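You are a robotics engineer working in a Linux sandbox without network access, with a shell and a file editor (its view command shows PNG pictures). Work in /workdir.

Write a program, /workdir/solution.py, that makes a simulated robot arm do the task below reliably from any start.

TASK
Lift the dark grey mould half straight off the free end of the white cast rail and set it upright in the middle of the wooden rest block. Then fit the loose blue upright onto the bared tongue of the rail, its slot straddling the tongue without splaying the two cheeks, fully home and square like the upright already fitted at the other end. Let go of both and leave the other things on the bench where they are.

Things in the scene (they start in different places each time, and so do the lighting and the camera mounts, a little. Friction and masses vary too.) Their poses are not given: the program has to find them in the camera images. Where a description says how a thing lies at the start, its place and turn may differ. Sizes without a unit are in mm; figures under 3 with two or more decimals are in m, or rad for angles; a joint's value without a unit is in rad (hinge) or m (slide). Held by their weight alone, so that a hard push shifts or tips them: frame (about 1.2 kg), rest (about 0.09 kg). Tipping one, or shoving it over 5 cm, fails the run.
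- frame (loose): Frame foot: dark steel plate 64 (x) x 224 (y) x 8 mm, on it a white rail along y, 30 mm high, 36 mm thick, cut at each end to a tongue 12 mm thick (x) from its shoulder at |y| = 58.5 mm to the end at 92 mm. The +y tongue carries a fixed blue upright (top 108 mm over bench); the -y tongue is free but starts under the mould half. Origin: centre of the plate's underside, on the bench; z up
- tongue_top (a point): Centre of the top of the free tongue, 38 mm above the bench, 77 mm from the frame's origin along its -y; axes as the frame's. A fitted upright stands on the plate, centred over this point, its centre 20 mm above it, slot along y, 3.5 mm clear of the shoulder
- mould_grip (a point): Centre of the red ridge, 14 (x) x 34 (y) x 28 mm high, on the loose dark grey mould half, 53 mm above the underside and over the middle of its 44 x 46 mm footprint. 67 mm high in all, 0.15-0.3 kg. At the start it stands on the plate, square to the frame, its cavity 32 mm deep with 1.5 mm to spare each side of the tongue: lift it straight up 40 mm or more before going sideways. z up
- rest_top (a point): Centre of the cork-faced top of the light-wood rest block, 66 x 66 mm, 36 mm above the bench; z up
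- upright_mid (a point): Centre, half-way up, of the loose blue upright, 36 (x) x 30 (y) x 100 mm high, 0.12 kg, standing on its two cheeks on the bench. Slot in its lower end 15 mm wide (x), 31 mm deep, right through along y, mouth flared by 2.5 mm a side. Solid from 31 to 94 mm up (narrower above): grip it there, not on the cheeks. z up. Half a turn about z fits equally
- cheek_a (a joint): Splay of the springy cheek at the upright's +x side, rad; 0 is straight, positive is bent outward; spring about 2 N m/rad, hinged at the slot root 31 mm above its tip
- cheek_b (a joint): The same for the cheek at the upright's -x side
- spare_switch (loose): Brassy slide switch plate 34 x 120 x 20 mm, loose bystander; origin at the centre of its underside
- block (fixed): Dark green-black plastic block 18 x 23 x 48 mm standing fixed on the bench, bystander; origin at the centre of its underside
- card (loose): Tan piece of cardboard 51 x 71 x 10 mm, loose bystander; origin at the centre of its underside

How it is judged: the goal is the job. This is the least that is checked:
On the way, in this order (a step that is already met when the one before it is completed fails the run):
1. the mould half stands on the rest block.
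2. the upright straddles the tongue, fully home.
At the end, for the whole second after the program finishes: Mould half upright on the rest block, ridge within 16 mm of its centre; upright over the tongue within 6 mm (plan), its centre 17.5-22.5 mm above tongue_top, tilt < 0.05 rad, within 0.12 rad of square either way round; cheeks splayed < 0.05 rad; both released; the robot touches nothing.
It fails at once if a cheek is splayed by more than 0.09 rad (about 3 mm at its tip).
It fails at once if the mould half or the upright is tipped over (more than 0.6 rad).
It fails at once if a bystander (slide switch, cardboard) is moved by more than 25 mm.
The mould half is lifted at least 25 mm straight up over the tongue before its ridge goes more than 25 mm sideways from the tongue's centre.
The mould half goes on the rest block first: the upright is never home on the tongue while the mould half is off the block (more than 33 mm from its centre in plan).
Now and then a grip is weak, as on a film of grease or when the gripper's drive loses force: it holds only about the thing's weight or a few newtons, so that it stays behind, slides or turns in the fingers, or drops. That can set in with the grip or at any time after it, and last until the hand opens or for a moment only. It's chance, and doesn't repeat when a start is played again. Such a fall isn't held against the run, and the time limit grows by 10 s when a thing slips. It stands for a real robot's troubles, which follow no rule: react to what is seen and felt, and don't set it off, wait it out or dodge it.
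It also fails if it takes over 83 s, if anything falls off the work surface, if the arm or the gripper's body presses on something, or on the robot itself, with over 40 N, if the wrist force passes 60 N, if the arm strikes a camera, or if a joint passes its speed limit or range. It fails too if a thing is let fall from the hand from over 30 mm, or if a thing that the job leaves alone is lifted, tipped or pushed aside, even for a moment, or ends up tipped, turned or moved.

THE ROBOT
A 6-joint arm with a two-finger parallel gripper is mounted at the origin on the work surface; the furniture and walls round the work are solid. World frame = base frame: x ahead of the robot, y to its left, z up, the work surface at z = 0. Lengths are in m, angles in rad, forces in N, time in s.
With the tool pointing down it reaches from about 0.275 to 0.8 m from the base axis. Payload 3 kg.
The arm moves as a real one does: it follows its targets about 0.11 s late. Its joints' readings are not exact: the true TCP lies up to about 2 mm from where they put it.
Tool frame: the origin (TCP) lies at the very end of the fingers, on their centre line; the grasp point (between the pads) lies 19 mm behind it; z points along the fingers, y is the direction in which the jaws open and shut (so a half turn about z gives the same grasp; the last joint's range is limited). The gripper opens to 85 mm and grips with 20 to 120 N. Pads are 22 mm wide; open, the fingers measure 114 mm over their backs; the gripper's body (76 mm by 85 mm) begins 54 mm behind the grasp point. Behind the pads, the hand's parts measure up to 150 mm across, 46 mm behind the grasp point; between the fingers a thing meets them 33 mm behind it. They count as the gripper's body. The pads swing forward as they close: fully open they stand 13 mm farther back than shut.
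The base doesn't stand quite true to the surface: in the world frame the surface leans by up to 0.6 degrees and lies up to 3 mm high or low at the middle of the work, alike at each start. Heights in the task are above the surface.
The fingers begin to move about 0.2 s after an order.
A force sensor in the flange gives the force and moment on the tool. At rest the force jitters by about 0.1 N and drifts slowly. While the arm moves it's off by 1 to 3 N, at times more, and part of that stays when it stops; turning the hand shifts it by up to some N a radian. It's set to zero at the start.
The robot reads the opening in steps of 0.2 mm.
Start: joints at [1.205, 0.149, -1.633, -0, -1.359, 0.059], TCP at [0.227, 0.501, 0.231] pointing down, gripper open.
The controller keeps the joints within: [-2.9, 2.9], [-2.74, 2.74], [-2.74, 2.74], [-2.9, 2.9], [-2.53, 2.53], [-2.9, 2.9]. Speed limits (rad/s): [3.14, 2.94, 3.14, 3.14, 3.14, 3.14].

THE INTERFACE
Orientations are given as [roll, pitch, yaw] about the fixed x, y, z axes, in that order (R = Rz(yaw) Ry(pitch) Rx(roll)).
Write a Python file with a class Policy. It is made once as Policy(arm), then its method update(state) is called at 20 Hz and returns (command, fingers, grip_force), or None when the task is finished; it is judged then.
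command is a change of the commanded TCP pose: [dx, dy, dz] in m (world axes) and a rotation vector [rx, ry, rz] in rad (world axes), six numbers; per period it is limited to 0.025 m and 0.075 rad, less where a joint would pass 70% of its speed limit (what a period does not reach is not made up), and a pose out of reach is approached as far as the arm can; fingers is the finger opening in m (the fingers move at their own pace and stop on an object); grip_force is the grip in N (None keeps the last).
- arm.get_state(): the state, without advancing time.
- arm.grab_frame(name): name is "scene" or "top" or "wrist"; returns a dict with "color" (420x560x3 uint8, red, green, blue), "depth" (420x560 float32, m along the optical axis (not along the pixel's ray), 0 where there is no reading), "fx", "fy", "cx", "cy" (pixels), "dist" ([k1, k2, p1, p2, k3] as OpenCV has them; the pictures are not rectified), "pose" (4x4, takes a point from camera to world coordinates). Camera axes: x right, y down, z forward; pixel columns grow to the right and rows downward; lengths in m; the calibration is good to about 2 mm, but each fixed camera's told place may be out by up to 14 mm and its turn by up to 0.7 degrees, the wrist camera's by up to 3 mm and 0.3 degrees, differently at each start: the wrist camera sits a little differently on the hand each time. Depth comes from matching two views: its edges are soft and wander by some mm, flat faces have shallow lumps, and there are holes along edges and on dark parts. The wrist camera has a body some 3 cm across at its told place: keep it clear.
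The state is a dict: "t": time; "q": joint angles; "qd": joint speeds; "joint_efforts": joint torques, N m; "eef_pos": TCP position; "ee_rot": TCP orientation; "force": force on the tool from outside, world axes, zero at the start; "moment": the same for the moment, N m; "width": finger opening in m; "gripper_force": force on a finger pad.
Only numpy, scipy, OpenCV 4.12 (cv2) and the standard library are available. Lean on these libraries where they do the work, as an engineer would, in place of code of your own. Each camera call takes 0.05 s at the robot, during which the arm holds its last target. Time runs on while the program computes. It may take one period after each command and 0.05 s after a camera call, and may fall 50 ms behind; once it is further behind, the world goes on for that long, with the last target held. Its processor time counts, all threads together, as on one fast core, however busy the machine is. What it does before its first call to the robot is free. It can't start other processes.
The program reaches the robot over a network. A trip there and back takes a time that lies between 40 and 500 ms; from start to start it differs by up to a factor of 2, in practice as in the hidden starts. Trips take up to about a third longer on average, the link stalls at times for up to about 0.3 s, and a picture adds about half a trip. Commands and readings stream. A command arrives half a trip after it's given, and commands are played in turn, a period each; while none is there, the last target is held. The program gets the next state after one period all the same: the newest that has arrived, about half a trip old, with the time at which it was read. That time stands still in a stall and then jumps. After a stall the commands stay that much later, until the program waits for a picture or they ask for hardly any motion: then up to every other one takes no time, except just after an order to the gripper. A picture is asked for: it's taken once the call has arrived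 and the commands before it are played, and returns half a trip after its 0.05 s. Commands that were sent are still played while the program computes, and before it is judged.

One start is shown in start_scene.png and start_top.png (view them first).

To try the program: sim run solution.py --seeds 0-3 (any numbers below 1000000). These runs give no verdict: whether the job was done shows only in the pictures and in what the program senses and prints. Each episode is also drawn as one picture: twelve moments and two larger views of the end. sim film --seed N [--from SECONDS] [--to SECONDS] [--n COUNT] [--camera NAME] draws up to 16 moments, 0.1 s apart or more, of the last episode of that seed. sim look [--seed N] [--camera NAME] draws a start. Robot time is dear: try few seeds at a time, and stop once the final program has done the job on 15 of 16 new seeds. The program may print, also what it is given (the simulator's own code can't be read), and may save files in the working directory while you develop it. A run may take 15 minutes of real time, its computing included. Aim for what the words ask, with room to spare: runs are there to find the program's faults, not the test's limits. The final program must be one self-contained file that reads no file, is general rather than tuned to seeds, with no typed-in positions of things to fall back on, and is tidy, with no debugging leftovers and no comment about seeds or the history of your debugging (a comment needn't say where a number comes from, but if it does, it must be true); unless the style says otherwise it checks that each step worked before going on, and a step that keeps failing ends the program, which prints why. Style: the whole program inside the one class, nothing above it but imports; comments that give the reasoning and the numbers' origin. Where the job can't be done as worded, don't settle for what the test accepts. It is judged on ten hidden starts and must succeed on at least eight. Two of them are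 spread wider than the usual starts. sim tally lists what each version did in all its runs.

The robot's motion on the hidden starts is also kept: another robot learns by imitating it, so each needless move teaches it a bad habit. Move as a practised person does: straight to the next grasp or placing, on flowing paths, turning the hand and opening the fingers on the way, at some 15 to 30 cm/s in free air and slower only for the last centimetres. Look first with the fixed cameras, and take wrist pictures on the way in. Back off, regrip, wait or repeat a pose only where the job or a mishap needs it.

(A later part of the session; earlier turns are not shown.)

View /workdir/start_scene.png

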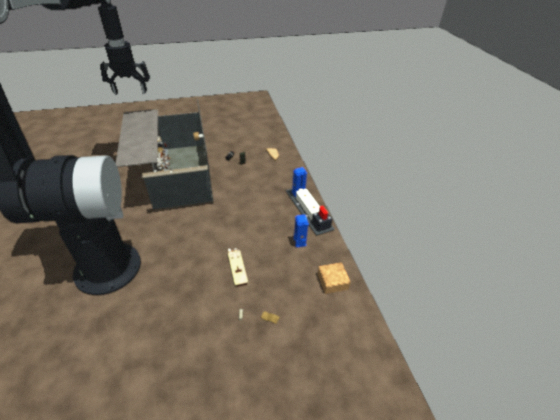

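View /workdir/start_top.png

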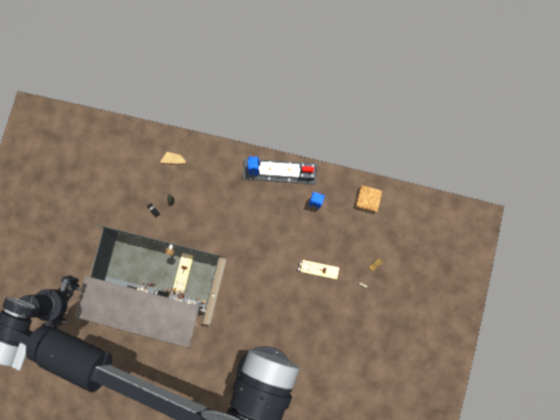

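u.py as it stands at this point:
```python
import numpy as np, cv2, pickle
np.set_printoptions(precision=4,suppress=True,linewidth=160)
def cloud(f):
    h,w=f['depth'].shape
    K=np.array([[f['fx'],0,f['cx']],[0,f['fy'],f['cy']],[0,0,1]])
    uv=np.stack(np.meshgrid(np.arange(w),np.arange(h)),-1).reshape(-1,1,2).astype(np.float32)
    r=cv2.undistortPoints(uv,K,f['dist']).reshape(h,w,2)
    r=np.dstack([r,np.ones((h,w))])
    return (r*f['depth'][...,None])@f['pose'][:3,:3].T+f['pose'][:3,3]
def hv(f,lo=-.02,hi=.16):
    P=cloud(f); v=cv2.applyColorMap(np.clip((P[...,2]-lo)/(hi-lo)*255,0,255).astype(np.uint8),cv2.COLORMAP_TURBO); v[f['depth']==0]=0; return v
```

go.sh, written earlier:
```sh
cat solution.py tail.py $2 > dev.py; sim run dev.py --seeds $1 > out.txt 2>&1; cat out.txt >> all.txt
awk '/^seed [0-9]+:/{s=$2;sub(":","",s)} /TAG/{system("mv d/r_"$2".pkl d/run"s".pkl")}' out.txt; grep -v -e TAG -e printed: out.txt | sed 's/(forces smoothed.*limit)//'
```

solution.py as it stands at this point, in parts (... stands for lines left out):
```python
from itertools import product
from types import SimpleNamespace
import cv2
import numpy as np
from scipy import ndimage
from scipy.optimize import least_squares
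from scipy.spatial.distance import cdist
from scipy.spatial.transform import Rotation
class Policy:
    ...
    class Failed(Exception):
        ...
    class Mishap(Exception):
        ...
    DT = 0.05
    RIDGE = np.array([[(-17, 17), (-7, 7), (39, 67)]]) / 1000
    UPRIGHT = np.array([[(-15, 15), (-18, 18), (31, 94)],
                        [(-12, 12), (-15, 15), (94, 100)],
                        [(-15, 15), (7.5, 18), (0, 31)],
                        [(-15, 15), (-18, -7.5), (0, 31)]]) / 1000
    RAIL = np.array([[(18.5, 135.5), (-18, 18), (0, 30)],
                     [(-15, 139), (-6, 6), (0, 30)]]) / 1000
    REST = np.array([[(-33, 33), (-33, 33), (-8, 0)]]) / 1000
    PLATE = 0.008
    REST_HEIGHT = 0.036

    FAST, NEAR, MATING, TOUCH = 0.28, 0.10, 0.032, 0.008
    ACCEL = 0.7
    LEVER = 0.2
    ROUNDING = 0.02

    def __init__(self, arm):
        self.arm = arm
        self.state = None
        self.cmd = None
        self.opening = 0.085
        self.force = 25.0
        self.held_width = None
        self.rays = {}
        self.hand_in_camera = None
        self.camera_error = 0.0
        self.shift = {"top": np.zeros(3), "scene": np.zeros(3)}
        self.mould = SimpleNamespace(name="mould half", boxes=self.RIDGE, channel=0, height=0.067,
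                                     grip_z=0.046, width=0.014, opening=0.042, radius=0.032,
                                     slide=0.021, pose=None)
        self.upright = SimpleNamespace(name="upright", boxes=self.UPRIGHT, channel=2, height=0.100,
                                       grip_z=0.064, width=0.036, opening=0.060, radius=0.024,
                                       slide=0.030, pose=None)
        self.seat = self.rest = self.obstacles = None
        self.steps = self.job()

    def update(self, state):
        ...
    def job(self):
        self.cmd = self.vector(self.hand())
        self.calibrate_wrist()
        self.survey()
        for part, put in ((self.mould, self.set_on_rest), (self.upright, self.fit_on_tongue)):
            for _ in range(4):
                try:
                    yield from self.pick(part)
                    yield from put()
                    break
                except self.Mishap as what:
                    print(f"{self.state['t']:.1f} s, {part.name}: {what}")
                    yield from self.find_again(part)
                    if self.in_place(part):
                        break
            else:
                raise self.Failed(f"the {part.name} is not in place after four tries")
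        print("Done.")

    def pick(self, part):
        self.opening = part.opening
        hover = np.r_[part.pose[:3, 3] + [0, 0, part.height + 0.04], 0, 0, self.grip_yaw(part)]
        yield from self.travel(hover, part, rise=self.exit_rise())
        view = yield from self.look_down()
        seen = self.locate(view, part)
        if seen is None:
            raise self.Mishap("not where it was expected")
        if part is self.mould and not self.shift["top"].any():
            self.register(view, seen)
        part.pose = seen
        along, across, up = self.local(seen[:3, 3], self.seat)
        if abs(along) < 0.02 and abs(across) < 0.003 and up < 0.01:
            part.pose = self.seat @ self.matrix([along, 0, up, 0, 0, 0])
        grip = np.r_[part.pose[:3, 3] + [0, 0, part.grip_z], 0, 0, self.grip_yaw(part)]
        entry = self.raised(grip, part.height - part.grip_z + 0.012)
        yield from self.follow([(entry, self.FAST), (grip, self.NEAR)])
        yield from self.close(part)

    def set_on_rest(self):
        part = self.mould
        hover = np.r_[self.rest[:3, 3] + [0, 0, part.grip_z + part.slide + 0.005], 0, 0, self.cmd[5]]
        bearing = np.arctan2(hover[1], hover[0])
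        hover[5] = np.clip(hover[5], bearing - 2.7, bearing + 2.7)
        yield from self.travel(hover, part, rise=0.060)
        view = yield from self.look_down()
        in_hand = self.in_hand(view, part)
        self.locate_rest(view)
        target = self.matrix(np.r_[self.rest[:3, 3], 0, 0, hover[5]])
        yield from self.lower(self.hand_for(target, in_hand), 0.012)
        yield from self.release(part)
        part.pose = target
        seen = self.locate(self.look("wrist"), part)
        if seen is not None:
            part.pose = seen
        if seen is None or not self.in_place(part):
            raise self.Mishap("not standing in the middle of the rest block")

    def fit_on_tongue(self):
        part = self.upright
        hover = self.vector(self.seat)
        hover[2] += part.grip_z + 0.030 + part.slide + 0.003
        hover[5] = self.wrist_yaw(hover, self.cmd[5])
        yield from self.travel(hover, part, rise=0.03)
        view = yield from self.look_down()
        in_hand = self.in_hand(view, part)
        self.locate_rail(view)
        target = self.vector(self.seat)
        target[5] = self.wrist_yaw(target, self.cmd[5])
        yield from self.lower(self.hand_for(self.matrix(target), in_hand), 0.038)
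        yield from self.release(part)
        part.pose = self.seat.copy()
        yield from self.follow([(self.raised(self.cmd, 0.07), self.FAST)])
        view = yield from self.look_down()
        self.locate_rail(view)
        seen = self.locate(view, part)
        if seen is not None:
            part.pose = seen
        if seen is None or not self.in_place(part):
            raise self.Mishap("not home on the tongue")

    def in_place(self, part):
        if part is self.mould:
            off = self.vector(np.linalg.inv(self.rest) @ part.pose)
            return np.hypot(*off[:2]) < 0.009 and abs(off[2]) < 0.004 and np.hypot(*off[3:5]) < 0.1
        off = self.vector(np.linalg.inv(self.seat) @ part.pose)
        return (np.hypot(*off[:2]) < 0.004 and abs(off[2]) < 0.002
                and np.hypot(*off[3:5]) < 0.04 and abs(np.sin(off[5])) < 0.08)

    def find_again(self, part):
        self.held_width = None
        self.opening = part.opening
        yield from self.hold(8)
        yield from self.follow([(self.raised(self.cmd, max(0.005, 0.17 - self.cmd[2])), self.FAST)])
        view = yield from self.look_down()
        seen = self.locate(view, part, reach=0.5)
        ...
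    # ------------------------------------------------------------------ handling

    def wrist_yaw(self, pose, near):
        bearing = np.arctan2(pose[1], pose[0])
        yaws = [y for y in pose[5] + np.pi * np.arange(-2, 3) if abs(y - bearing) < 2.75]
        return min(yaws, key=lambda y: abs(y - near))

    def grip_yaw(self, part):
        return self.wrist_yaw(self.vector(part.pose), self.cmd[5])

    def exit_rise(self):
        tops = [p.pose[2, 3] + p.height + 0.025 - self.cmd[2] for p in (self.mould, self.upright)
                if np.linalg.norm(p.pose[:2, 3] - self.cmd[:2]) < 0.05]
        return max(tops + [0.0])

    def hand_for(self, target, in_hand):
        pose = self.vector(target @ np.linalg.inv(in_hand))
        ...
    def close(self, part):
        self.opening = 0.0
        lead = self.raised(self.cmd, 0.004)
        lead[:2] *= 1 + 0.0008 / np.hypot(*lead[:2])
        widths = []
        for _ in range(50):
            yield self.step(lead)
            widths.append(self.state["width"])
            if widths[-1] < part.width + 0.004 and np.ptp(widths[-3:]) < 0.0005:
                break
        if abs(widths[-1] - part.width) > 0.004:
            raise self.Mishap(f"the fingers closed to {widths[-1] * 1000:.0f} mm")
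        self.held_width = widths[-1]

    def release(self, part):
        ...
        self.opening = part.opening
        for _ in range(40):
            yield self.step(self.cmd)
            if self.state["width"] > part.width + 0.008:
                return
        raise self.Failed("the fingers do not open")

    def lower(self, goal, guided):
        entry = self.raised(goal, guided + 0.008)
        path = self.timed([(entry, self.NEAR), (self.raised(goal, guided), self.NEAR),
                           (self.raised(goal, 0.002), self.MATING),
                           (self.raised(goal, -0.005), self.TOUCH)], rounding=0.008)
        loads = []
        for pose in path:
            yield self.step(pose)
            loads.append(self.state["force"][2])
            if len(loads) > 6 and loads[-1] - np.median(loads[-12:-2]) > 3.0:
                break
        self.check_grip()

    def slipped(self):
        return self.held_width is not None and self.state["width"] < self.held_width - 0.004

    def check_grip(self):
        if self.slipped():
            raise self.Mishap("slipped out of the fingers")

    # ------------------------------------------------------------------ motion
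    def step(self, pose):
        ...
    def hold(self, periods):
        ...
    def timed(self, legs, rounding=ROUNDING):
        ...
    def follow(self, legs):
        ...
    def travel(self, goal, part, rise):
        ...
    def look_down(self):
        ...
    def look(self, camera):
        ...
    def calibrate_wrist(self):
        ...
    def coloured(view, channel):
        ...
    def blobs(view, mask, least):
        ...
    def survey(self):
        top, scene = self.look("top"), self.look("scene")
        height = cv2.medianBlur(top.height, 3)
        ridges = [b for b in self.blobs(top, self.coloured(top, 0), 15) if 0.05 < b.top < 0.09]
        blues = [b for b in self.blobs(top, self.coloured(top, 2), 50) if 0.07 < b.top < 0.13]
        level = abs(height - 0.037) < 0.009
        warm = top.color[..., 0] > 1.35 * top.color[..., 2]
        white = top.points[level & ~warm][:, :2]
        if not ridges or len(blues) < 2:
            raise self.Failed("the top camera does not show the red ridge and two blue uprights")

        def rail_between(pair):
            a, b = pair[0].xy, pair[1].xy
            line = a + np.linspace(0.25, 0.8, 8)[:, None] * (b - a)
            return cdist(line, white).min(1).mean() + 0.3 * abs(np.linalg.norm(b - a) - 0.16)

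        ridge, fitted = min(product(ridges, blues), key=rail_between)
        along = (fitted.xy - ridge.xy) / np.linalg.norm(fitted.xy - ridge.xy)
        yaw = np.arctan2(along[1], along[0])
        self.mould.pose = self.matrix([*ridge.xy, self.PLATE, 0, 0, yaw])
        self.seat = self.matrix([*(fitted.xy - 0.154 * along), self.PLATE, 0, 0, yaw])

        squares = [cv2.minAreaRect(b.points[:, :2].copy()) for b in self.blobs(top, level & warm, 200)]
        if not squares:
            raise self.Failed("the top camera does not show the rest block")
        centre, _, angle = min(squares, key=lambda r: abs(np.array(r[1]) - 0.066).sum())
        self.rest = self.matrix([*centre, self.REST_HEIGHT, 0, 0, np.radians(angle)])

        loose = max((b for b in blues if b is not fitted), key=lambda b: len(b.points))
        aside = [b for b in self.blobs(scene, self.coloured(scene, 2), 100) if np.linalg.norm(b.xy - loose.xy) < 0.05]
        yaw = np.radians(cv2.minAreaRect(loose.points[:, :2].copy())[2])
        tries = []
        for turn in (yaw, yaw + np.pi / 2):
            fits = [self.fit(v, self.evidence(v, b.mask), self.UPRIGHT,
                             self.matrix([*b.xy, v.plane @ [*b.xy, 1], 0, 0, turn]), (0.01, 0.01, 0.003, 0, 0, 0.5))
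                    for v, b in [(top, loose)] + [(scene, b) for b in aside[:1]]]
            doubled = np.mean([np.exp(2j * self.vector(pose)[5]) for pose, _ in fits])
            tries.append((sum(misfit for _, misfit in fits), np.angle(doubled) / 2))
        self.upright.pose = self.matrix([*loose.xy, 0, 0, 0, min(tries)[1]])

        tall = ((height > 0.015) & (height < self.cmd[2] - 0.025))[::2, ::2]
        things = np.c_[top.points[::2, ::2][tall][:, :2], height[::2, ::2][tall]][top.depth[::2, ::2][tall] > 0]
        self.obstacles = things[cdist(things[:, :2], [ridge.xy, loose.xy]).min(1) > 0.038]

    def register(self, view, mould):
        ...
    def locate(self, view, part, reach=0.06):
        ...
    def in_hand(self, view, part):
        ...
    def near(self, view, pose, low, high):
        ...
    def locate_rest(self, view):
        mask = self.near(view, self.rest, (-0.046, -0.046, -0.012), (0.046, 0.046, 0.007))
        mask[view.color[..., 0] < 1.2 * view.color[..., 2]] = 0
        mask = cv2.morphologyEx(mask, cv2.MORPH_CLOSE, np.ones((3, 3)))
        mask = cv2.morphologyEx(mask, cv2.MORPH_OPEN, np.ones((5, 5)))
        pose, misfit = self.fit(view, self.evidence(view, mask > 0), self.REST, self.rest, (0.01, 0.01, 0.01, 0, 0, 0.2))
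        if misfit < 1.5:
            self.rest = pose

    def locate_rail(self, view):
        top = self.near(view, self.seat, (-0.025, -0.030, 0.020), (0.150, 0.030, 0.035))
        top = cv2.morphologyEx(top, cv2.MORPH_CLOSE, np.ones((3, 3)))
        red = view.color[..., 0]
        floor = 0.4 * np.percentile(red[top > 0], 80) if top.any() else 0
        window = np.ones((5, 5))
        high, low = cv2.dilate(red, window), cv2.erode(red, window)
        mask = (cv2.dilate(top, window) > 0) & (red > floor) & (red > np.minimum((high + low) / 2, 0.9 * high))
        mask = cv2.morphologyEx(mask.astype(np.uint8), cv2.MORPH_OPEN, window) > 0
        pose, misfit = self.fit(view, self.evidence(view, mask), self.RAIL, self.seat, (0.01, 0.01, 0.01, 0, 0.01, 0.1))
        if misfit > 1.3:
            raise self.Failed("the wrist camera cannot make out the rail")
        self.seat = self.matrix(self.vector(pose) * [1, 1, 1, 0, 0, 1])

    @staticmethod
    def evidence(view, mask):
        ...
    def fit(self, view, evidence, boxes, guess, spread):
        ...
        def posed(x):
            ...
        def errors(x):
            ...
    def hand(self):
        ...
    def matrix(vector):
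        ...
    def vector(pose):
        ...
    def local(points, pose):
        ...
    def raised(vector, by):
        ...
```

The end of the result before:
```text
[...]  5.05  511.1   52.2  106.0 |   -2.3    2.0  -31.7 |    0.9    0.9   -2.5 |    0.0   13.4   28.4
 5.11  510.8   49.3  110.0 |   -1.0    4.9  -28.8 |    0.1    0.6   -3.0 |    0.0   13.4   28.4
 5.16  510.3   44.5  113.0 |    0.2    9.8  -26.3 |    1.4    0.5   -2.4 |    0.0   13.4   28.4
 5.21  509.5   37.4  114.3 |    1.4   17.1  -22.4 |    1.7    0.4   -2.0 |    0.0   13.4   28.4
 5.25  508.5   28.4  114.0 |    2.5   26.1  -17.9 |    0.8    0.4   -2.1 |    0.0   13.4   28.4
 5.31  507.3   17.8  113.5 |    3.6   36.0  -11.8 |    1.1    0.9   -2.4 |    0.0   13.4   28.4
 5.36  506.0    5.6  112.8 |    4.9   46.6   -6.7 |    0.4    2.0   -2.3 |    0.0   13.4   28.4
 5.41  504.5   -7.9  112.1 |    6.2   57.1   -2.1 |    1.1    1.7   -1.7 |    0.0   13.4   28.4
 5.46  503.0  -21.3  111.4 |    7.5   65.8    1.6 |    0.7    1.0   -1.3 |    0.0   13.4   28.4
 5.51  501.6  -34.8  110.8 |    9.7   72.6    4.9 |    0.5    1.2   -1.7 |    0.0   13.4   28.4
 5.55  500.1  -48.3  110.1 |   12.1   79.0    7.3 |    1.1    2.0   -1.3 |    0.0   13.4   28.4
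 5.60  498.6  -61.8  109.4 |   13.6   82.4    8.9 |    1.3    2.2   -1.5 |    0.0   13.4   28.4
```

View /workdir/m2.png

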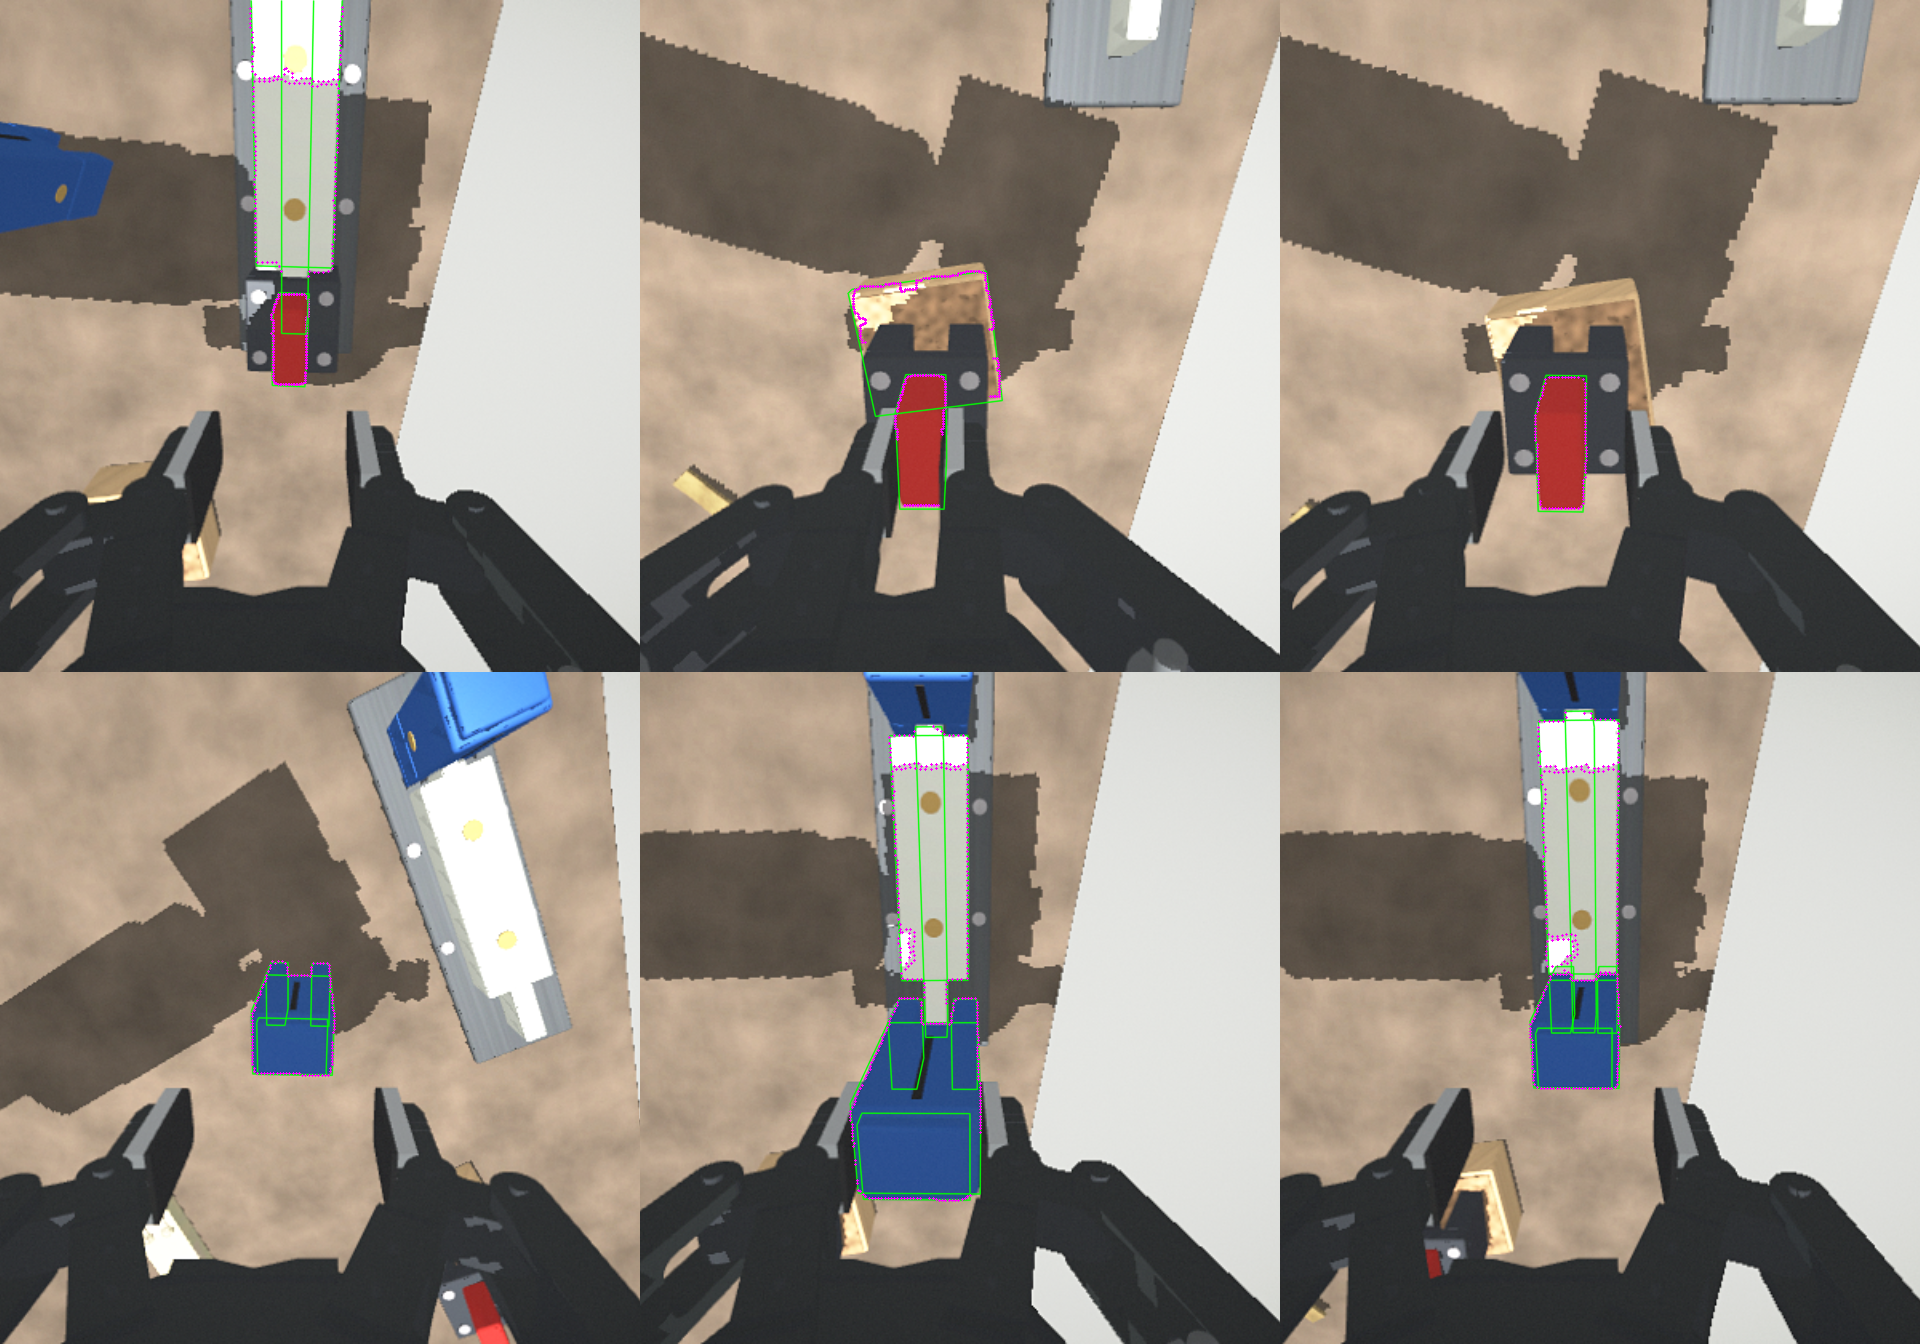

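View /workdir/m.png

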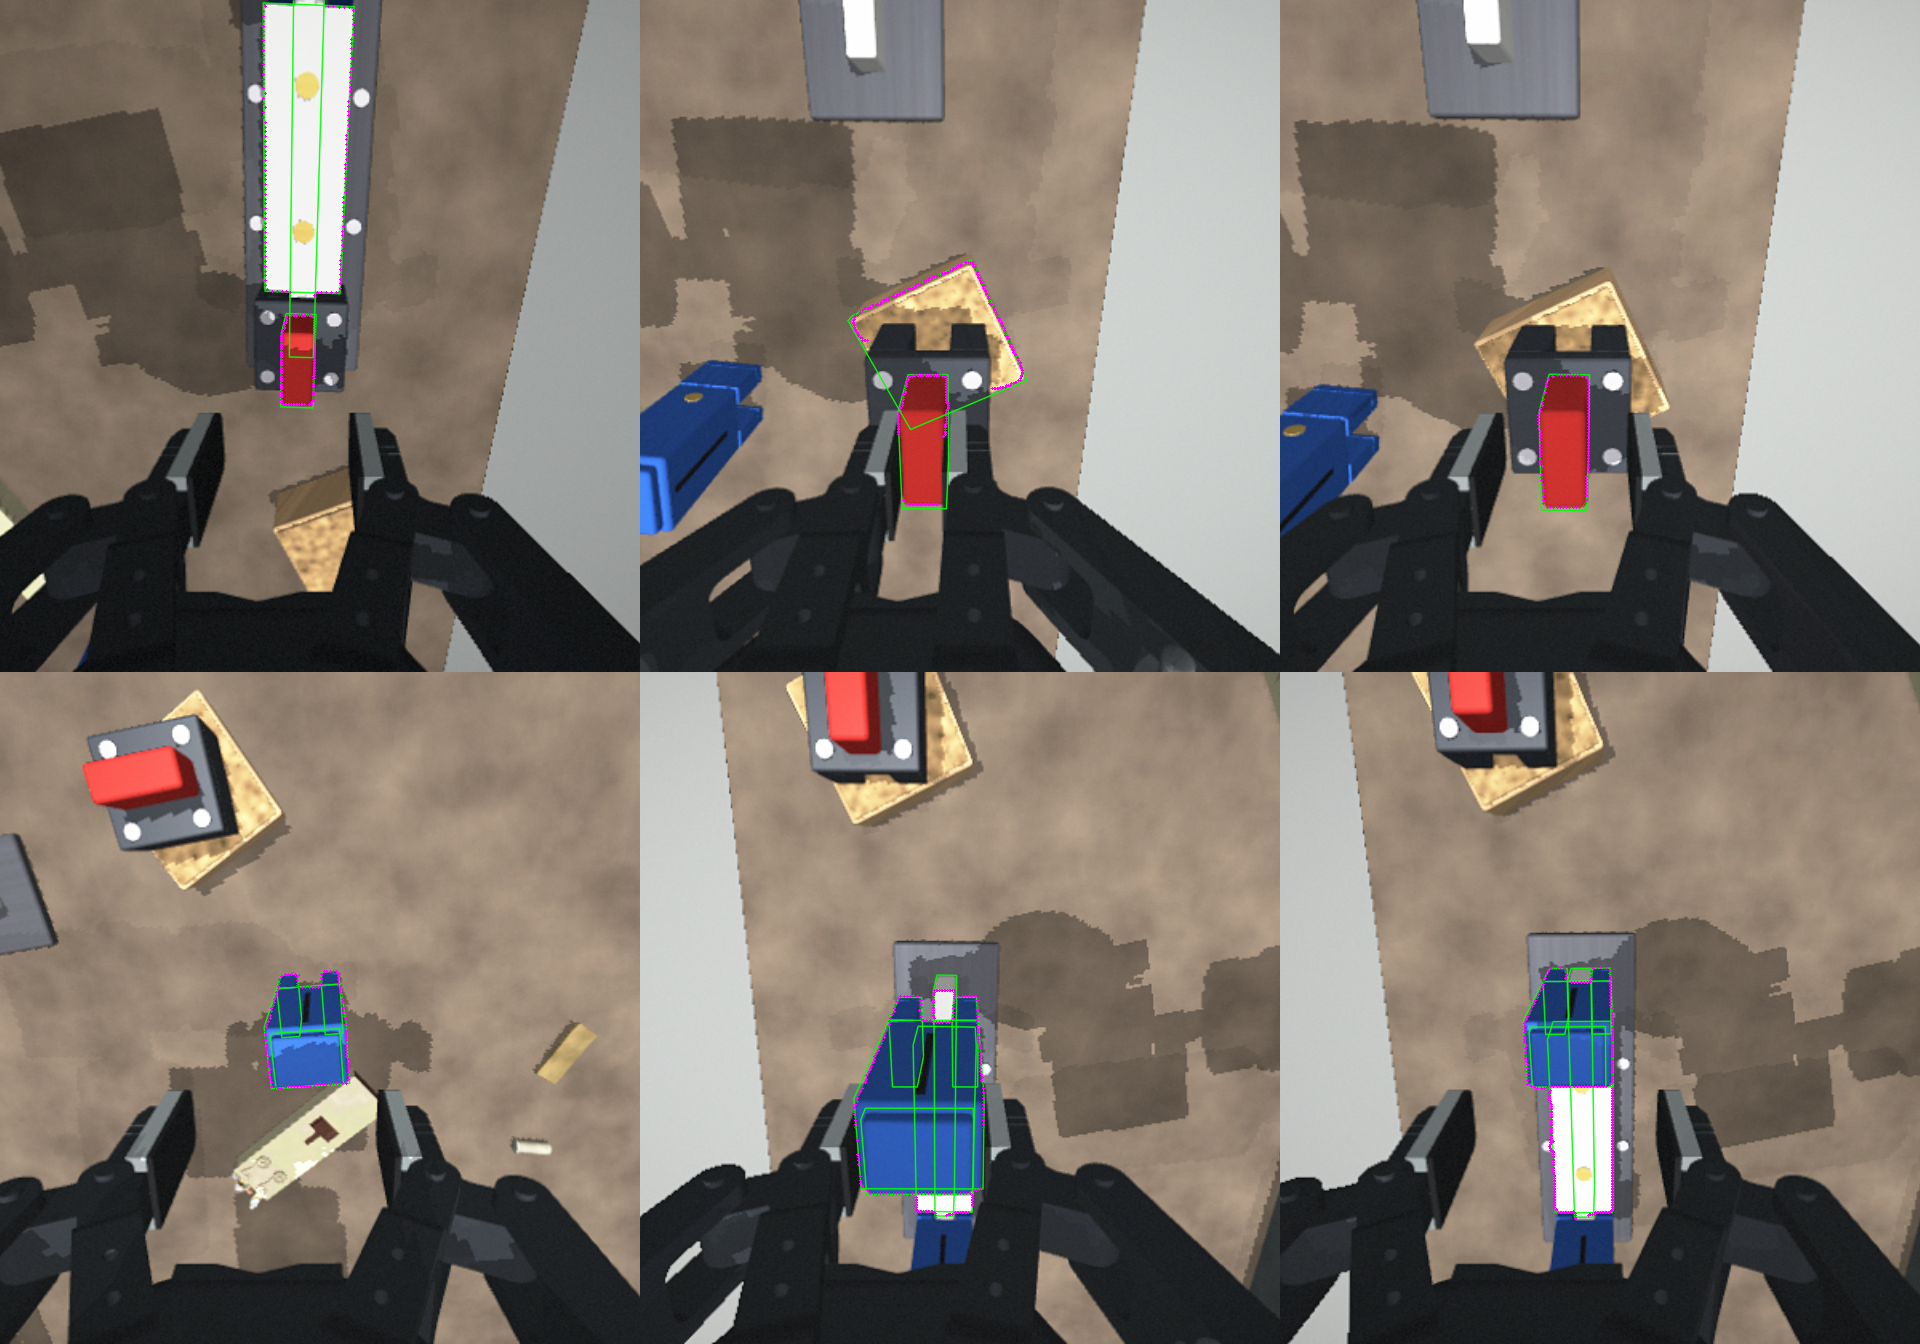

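```bash
cd /workdir; cat > ed.py <<'E'
import re
s=open('solution.py').read()
def rep(a,b):
    global s
    assert s.count(a)==1,(s.count(a),a)
    s=s.replace(a,b)
def meth(name,new):
    global s
    m=re.search(r'    def '+name+r'\(.*?(?=\n    (def |@|# ---))',s,re.S); assert m,name
    s=s[:m.start()]+new.strip('\n')+'\n'+s[m.end():]
def save(): open('solution.py','w').write(s)
E
python3 - <<'E'
from ed import *
rep("    PLATE = 0.008\n","""    HAND = np.array([[(-13, 13), (-44, 44), (0, 40)],
                     [(-21, 21), (-70, 70), (45, 100)],
                     [(-43, 43), (-43, 43), (73, 150)],
                     [(66, 100), (-30, 5), (126, 160)]]) / 1000
    PLATE = 0.008
""")
rep("grip_z=0.046","grip_z=0.045");rep("slide=0.030","slide=0.034")
rep("""        hover = np.r_[part.pose[:3, 3] + [0, 0, part.height + 0.04], 0, 0, self.grip_yaw(part)]
""","""        hover = np.r_[part.pose[:3, 3] + [0, 0, part.height + 0.04], 0, 0, self.grip_yaw(part)]
        if not self.shift["top"].any():
            hover[:3] += self.seat[:3, :3] @ [0.022, 0, 0.015]
""")
meth('set_on_rest','''
    def set_on_rest(self):
        part = self.mould
        hover = np.r_[self.rest[:3, 3] + [0, 0, part.grip_z + part.slide + 0.005], 0, 0, self.cmd[5]]
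        hover[5] = self.best_yaw(self.raised(hover, -part.slide), hover[5] + np.linspace(-2, 2, 41), part)
        yield from self.travel(hover, part, rise=0.060)
        yield from self.put_down(part, self.locate_rest, guided=0.010)
        seen = self.locate(self.look("wrist"), part)
        if seen is not None:
            part.pose = seen
        if seen is None or not self.in_place(part):
            raise self.Mishap("not standing in the middle of the rest block")
''')
meth('fit_on_tongue','''
    def fit_on_tongue(self):
        part = self.upright
        hover = self.raised(self.vector(self.seat), part.grip_z + 0.030 + part.slide + 0.003)
        hover[5] = self.best_yaw(hover, hover[5] + np.pi * np.arange(-2, 3), part, wanted=hover[5])
        yield from self.travel(hover, part, rise=0.045)
        yield from self.put_down(part, self.locate_rail, guided=0.038)
        yield from self.follow([(self.raised(self.cmd, 0.07), self.FAST)])
        view = yield from self.look_down()
        self.locate_rail(view)
        seen = self.locate(view, part)
        if seen is not None:
            part.pose = seen
        if seen is None or not self.in_place(part):
            raise self.Mishap("not home on the tongue")

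    def put_down(self, part, locate_support, guided):
        for _ in range(4):
            view = yield from self.look_down()
            self.check_grip()
            in_hand = self.in_hand(view, part)
            target = self.vector(locate_support(view))
            turn = self.cmd[5] - target[5]
            target[5] += turn if part is self.mould else np.pi * round(turn / np.pi)
            goal = self.hand_for(self.matrix(target), in_hand)
            above = self.raised(goal, guided + 0.02)
            if abs(goal - self.cmd)[3:].max() < 0.15 and (yield from self.lower(goal, guided)):
                part.pose = self.matrix(target)
                yield from self.release(part)
                return
            yield from self.follow([(above, self.NEAR)])
        raise self.Failed(f"the {part.name} will not go down to its place")
''')
meth('wrist_yaw','''
    def best_yaw(self, pose, yaws, part, wanted=None):
        wanted = self.cmd[5] if wanted is None else wanted
        yaws = yaws[abs(yaws - np.arctan2(pose[1], pose[0])) < 2.8]
        poses = np.array([np.r_[pose[:5], yaw] for yaw in yaws])
        cramped = sum(self.floor(poses, self.HAND, margin, part) > pose[2] for margin in (0.0, 0.008, 0.020))
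        return yaws[np.argmin(abs(yaws - wanted) + 4 * cramped)]
''')
meth('grip_yaw','''
    def grip_yaw(self, part):
        grip = self.raised(self.vector(part.pose), part.grip_z)
        return self.best_yaw(grip, grip[5] + np.pi * np.arange(-2, 3), part)
''')
rep("""        grip = np.r_[part.pose[:3, 3] + [0, 0, part.grip_z], 0, 0, self.grip_yaw(part)]
""","""        turn = (self.vector(part.pose)[5] - hover[5] + np.pi / 2) % np.pi - np.pi / 2
        grip = np.r_[part.pose[:3, 3] + [0, 0, part.grip_z], 0, 0, hover[5] + turn]
""")
rep("pose[0])) < 2.8]","pose[0])) < 2.65]")
rep("""        for _ in range(50):
            yield self.step(lead)""","""        yield from self.hold(3)
        for _ in range(50):
            yield self.step(lead)""")
rep("lead = self.raised(self.cmd, 0.004)","lead = self.raised(self.cmd, 0.0045)")
meth('lower','''
    def lower(self, goal, guided):
        path = self.timed([(self.raised(goal, guided + 0.008), self.NEAR), (self.raised(goal, guided), self.NEAR),
                           (self.raised(goal, 0.001), self.MATING),
                           (self.raised(goal, -0.005), self.TOUCH)], rounding=0.008)
        loads = []
        for pose in path:
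            yield self.step(pose)
            self.check_grip()
            loads.append(self.state["force"][2])
            if len(loads) > 6 and loads[-1] - np.median(loads[-14:-2]) > 3.5:
                height = self.state["eef_pos"][2]
                yield self.step(self.raised(self.cmd, np.clip(height - self.cmd[2] - 0.001, 0, 0.02)))
                return height < goal[2] + 0.004
        return True
''')
rep('self.state["width"] < self.held_width - 0.004','self.state["width"] < 0.65 * self.held_width')
meth('travel','''
    def floor(self, poses, boxes, margin, part):
        other = self.upright if part is self.mould else self.mould
        ring = np.linspace(0, 2 * np.pi, 12, endpoint=False)
        rim = np.c_[other.radius * np.cos(ring), other.radius * np.sin(ring), np.full(12, other.height)]
        things = np.vstack([self.obstacles, other.pose[:3, 3] + rim])
        plan = (things[:, :2] @ [1, 1j] - (poses[:, :2] @ [1, 1j])[:, None]) * np.exp(-1j * poses[:, 5:])
        lowest = np.zeros(len(poses))
        for x, y, z in boxes:
            under = ((abs(plan.real - x.mean()) < np.ptp(x) / 2 + margin)
                     & (abs(plan.imag - y.mean()) < np.ptp(y) / 2 + margin))
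            lowest = np.maximum(lowest, np.where(under, things[:, 2], 0).max(1) - z[0])
        return lowest

    def travel(self, goal, part, rise):
        start = self.raised(self.cmd, rise)
        legs, bows = [(start, self.FAST)], [0]
        boxes = self.HAND - [[0], [0], [0.02]]
        if self.held_width is not None:
            start[:2] *= 1 - 0.0008 / np.hypot(*start[:2])
            legs = [(self.raised(start, 0.004 - rise), 0.02), (start, self.NEAR)]
            bows += [0.12, -0.12, 0.24, -0.24]
            load = [(-part.radius, part.radius)] * 2 + [(-part.grip_z - part.slide, 0)]
            boxes = np.vstack([boxes, [load]])
        span = goal[:2] - start[:2]
        u = np.linspace(0, 1, 31)
        routes = []
        for bow in bows:
            path = start + u[:, None] * (goal - start)
            path[:, :2] += np.outer(4 * bow * u * (1 - u), [-span[1], span[0]])
            z = np.maximum(path[:, 2], self.floor(path, boxes, 0.02 if self.shift["top"].any() else 0.035, part))
            hull = cv2.convexHull(np.float32(np.c_[np.r_[u, 0, 1], np.r_[z, -1, -1]]), returnPoints=False)
            arch = np.sort(hull[hull < len(u)])
            path[:, 2] = np.interp(u, u[arch], z[arch])
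            routes.append(np.vstack([start, path, goal]))
        route = min(routes, key=lambda r: np.linalg.norm(np.diff(r[:, :3], axis=0), axis=1).sum() + r[:, 2].max())
        yield from self.follow(legs + [(pose, self.FAST) for pose in route])
''')
rep("""        self.obstacles = things[cdist(things[:, :2], [ridge.xy, loose.xy]).min(1) > 0.038]
""","""        things = [things[(cdist(things[:, :2], [ridge.xy, loose.xy]).min(1) > 0.038) & (things[:, 2] < 0.125)]]
        high = cv2.morphologyEx(cv2.inRange(height, 0.125, self.cmd[2] - 0.015), cv2.MORPH_OPEN, np.ones((2, 2)))
        high[top.depth == 0] = 0
        for group in self.blobs(top, cv2.dilate(high, np.ones((13, 13))), 1500):
            own = group.mask & (high > 0)
            if own.sum() > 800:
                hull = cv2.convexHull(top.points[own][:, :2].copy())[:, 0]
                roof = np.percentile(height[own], 90) + 0.025
                for a, b in zip(hull, np.roll(hull, 1, 0)):
                    things.append(np.linspace([*a, roof], [*b, roof], int(np.linalg.norm(b - a) / 0.01) + 2))
        self.obstacles = np.vstack(things)
""")
rep("""            self.rest = pose
""","""            self.rest = pose
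        return self.rest
""")
rep("""[1, 1, 1, 0, 0, 1])
""","""[1, 1, 1, 0, 0, 1])
        return self.seat
""")
rep("mask[view.color[..., 0] < 1.2 * view.color[..., 2]] = 0","mask[view.color[..., 0] < np.minimum(1.2 * view.color[..., 2], 200)] = 0")
save()
E
cat > obs.py <<'E'
from u import *; import sys
exec(open('solution.py').read()+open('tail.py').read())
I=[]
for k in sys.argv[1:]:
    fr,log,_,_=pickle.load(open(f'd/run{k}.pkl','rb')); d={n:f for n,s,f in fr[:3]}; st=log[0][0]
    class A:
        get_state=lambda s:st
        grab_frame=lambda s,n:d[n]
    p=Policy(A());C=[]
    for i in range(50): p.update(st);C.append(p.cmd[:3])
    im=np.zeros((400,600,3),np.uint8)
    for q in np.vstack([p.obstacles,C]): cv2.circle(im,(int((.65-q[1])*500),int((.75-q[0])*500)),1,cv2.applyColorMap(np.uint8([[min(255,q[2]*1000)]]),cv2.COLORMAP_TURBO)[0,0].tolist(),-1)
    I.append(im); print(k,p.obstacles[:,2].max(),np.max(C,0)[2])
while len(I)%3:I.append(I[0]*0)
cv2.imwrite('m.png',np.vstack([np.hstack(I[k:k+3]) for k in range(0,len(I),3)]))
E
sed -i 's/range(50): p/range(42): p/' obs.py; python3 obs.py 0 2 3 4 6
```

View /workdir/m.png

```text
0 0.20735224 0.23074436411753146
2 0.2062522 0.23073965753709683
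3 0.20688488 0.23074010265311318
4 0.20681304 0.2307397126670727
6 0.20661262 0.23074129087155165
```

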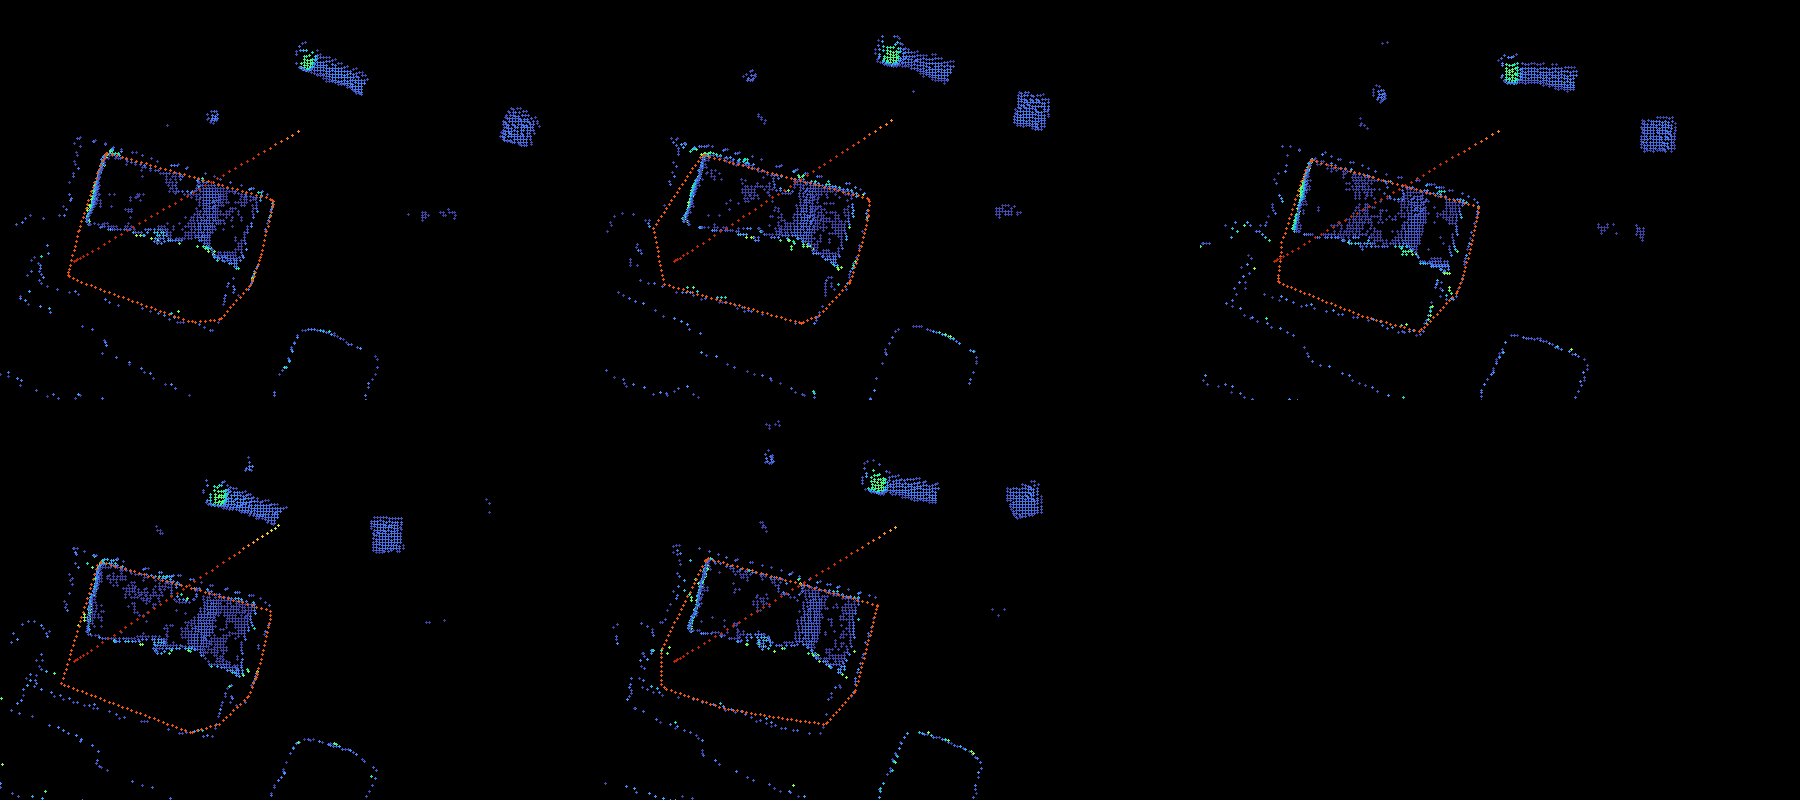

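```bash
cd /workdir; sed -i 's/90) + 0.025/90) + 0.030/' solution.py; bash go.sh 1,5,28,34,40,46,50,58
```

```text
seed 1: ran (19.24 s, 0.18 s of it while the program computed)
  peaks : {'wrist_N': 13.13, 'joint_speed': 0.26}
    3.00 rail [ 7.5  0.1 -0.1  0.   0.  -5.4] m 1.01
    3.00 shift [ 13.  -24.5  -0.2] cam 1.8 mould [-7.3 -0.1  0.1  0.   0.   0.2]
    6.49 in hand mould half [ -1.4  -0.  -45.2   0.   19.5   0. ]
    7.60 lower err [0.1 0.2] end z 0.3
    8.00 in place mould half True [   0.3    1.3   -0.2    0.     0.  1555.2]
    14.13 in hand upright [ -0.6  -0.7 -64.7  -5.8  12.1   2.4]
    14.13 rail [-0.4  0.8  0.3  0.   0.  -4.1] m 0.92
    16.46 lower err [0.5 0.4] end z -0.4
    17.66 rail [ 0.1 -0.4 -0.1  0.   0.   4.8] m 0.85
    17.66 in place upright True [ 0.4 -0.2  0.2 -0.7  6.5 -0.5]
    Done.
seed 5: ran (20.55 s, 0.21 s of it while the program computed)
  peaks : {'wrist_N': 12.84, 'joint_speed': 0.42}
    3.47 rail [-4.3 -0.1  0.2  0.   0.  -4.3] m 0.44
    3.47 shift [ 1.7  3.8 -2.7] cam -0.8 mould [ -6.6   0.   -0.2   0.    0.  -12.5]
    7.21 in hand mould half [ -2.2  -0.2 -45.2   0.   24.6   0. ]
    8.43 lower err [0.1 0.8] end z 0.4
    8.87 in place mould half True [   0.7   -1.     0.     0.     0.  -131.7]
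    15.78 in hand upright [  1.4  -0.2 -64.7   0.6   8.    0.1]
    15.78 rail [ 0.2  0.4  0.   0.   0.  -1.8] m 0.44
    17.93 lower err [0.2 0.5] end z -0.3
    19.03 rail [ 0.  -0.  -0.1  0.   0.  -0.3] m 0.50
    19.03 in place upright True [ 0.5 -0.9  0.3 -4.9  9.6  8.7]
    Done.
seed 28: ran (24.57 s, 0.26 s of it while the program computed)
  peaks : {'wrist_N': 20.12, 'joint_speed': 0.24}
    3.00 rail [  3.4  -0.7  -0.2   0.    0.  -39.4] m 0.80
    3.00 shift [  4.6 -15.2  -3. ] cam 1.2 mould [-7.8  0.3  0.2  0.   0.  -4.9]
    5.5 s, mould half: slipped out of the fingers
    6.61 in place mould half False [ 133.3   12.   -28.     0.     0.  1030.4]
    10.62 in hand mould half [ -0.   -0.2 -45.    0.   -1.9   0. ]
    11.74 lower err [0.5 0.1] end z 0.4
    12.10 in place mould half True [  0.3   0.7   0.4   0.    0.  977.6]
    19.77 in hand upright [  0.2  -0.1 -67.1   1.5  -8.7   1.6]
    19.77 rail [-0.   0.5  0.1  0.   0.  -5.8] m 0.61
    21.83 lower err [0.6 0.2] end z 0.4
    22.98 rail [-0.3  0.   0.1  0.   0.   1.2] m 0.63
    22.98 in place upright True [ 1.1 -0.1  0.6  2.   1.6 -0.7]
    Done.
seed 34: ran (21.36 s, 0.28 s of it while the program computed)
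  peaks : {'wrist_N': 16.93, 'joint_speed': 0.46}
    3.35 rail [ -0.5  -0.3  -0.1   0.    0.  -12.5] m 0.51
    3.35 shift [ 4.  11.  -0.6] cam 1.1 mould [-6.8  0.2  0.1  0.   0.   0.6]
    7.44 in hand mould half [ -1.2  -0.2 -46.1   0.    5.    0. ]
    8.67 lower err [0.3 0.3] end z -0.1
    9.02 in place mould half True [   0.3    0.5   -0.1    0.     0.  1351.1]
    16.03 in hand upright [  1.3   0.5 -64.6   7.5  10.4   4.3]
    16.03 rail [-0.2  0.9  0.1  0.   0.  -6.4] m 0.59
    18.56 lower err [0.1 0.4] end z -0.1
    19.77 rail [-0.1 -0.2  0.2  0.   0.   1.4] m 0.59
    19.77 in place upright True [-0.2 -1.1 -0.1 -2.3 10.6  5.9]
    Done.
seed 40: ran (22.77 s, 0.14 s of it while the program computed)
  peaks : {'wrist_N': 10.37, 'joint_speed': 0.48}
    3.38 rail [ -0.6   0.2   0.2   0.    0.  -15.7] m 1.07
    3.38 shift [16.9 13.4 -2.9] cam 1.8 mould [-3.6 -0.2 -0.2  0.   0.  -4.4]
    7.32 in hand mould half [ -1.3  -0.  -45.6   0.   12.    0. ]
    8.50 lower err [0.2 0.3] end z 0.0
    8.85 in place mould half True [   0.8   -0.5   -0.2    0.     0.  -150. ]
    16.88 in hand upright [  0.8   1.2 -64.9  14.5  18.5   2.1]
    16.88 rail [ 2.6  1.1 -0.1  0.   0.  -7.2] m 0.99
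    19.11 lower err [0.2 0.4] end z -0.7
    20.21 rail [-3.9  0.5  0.1  0.   0.  -4.8] m 1.04
    20.21 in place upright False [ 4.1 -1.2  0.  -0.5  6.7  5.1]
    20.2 s, upright: not home on the tongue
    21.31 in place upright True [ 2.9 -0.6  0.1  3.3 24.3  4.9]
    Done.
seed 46: ran (22.31 s, 0.18 s of it while the program computed)
  peaks : {'wrist_N': 15.34, 'joint_speed': 0.47}
    3.42 rail [ 2.1 -0.4  0.2  0.   0.  -3.7] m 0.97
    3.42 shift [-7.9  8.1 -1.6] cam 0.1 mould [ -7.2   0.3  -0.2   0.    0.  -37.9]
    7.28 in hand mould half [ -0.8  -0.2 -45.2  -0.   -5.6  -0. ]
    8.61 lower err [1.  0.4] end z -0.1
    9.01 in place mould half True [  -0.1   -0.1   -0.     0.     0.  -141.8]
    17.26 in hand upright [  0.3   0.9 -64.5  12.4   9.6   8.3]
    17.26 rail [ 0.2  1.  -0.1  0.   0.  -8.9] m 0.74
    19.52 lower err [0.1 0.4] end z -0.0
    20.72 rail [-0.1 -0.3  0.   0.   0.   3.7] m 0.73
    20.72 in place upright True [  0.   -0.1   0.3   2.    8.7 -10.7]
    Done.
seed 50: ran (24.83 s, 0.23 s of it while the program computed)
  peaks : {'wrist_N': 16.41, 'joint_speed': 0.25}
    3.59 rail [ -0.4  -0.3   0.    0.    0.  -46.5] m 0.78
    3.59 shift [13.7  9.6 -1.1] cam -1.5 mould [-6.9 -0.1 -0.   0.   0.  10.4]
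    6.1 s, mould half: slipped out of the fingers
    7.22 in place mould half False [ -96.  -198.   -28.     0.     0.   135.1]
    11.62 in hand mould half [ -2.3  -0.  -45.   -0.   13.   -0. ]
    12.72 lower err [0.3 0.2] end z 0.3
    13.13 in place mould half True [ 1.  -0.3  0.2  0.   0.  82.6]
    19.84 in hand upright [ -0.4  -0.6 -64.4  -4.5   6.3  -0.6]
    19.84 rail [ 0.4  0.6  0.3  0.   0.  -2.9] m 0.78
    22.11 lower err [1.6 0.7] end z -0.1
    23.26 rail [-0.4  0.2  0.   0.   0.  -2.3] m 0.79
    23.26 in place upright True [-0.  -0.3  0.1  1.6 12.3 -6.9]
    Done.
seed 58: ran (19.37 s, 0.18 s of it while the program computed)
  peaks : {'wrist_N': 12.26, 'joint_speed': 0.29}
    3.27 rail [  3.6  -0.2  -0.1   0.    0.  -22.4] m 1.10
    3.27 shift [-5.1  7.8 -0.6] cam 1.0 mould [ -6.    0.1   0.1   0.    0.  -56.1]
    7.38 in hand mould half [ -2.6  -0.2 -45.2   0.   22.2   0. ]
    8.48 lower err [0.1 0.3] end z 0.4
    8.83 in place mould half True [   1.3   -0.6    0.     0.     0.  -165.1]
    14.26 in hand upright [  0.5  -1.2 -64.5 -10.4   4.3   7.8]
    14.26 rail [-0.3  0.2  0.2  0.   0.  -1.4] m 0.99
    16.62 lower err [0.9 0.3] end z -0.3
    17.82 rail [ 0.1 -0.1 -0.3  0.   0.   2.5] m 1.11
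    17.82 in place upright True [ 0.4 -0.1  0.4 -1.3  8.  -5.4]
    Done.
seed 1 drawn, picture: /workdir/pics/film_21_1.png
seed 5 drawn, picture: /workdir/pics/film_21_5.png
seed 28 drawn, picture: /workdir/pics/film_21_28.png
seed 34 drawn, picture: /workdir/pics/film_21_34.png
seed 40 drawn, picture: /workdir/pics/film_21_40.png
seed 46 drawn, picture: /workdir/pics/film_21_46.png
seed 50 drawn, picture: /workdir/pics/film_21_50.png
seed 58 drawn, picture: /workdir/pics/film_21_58.png
8 run
```

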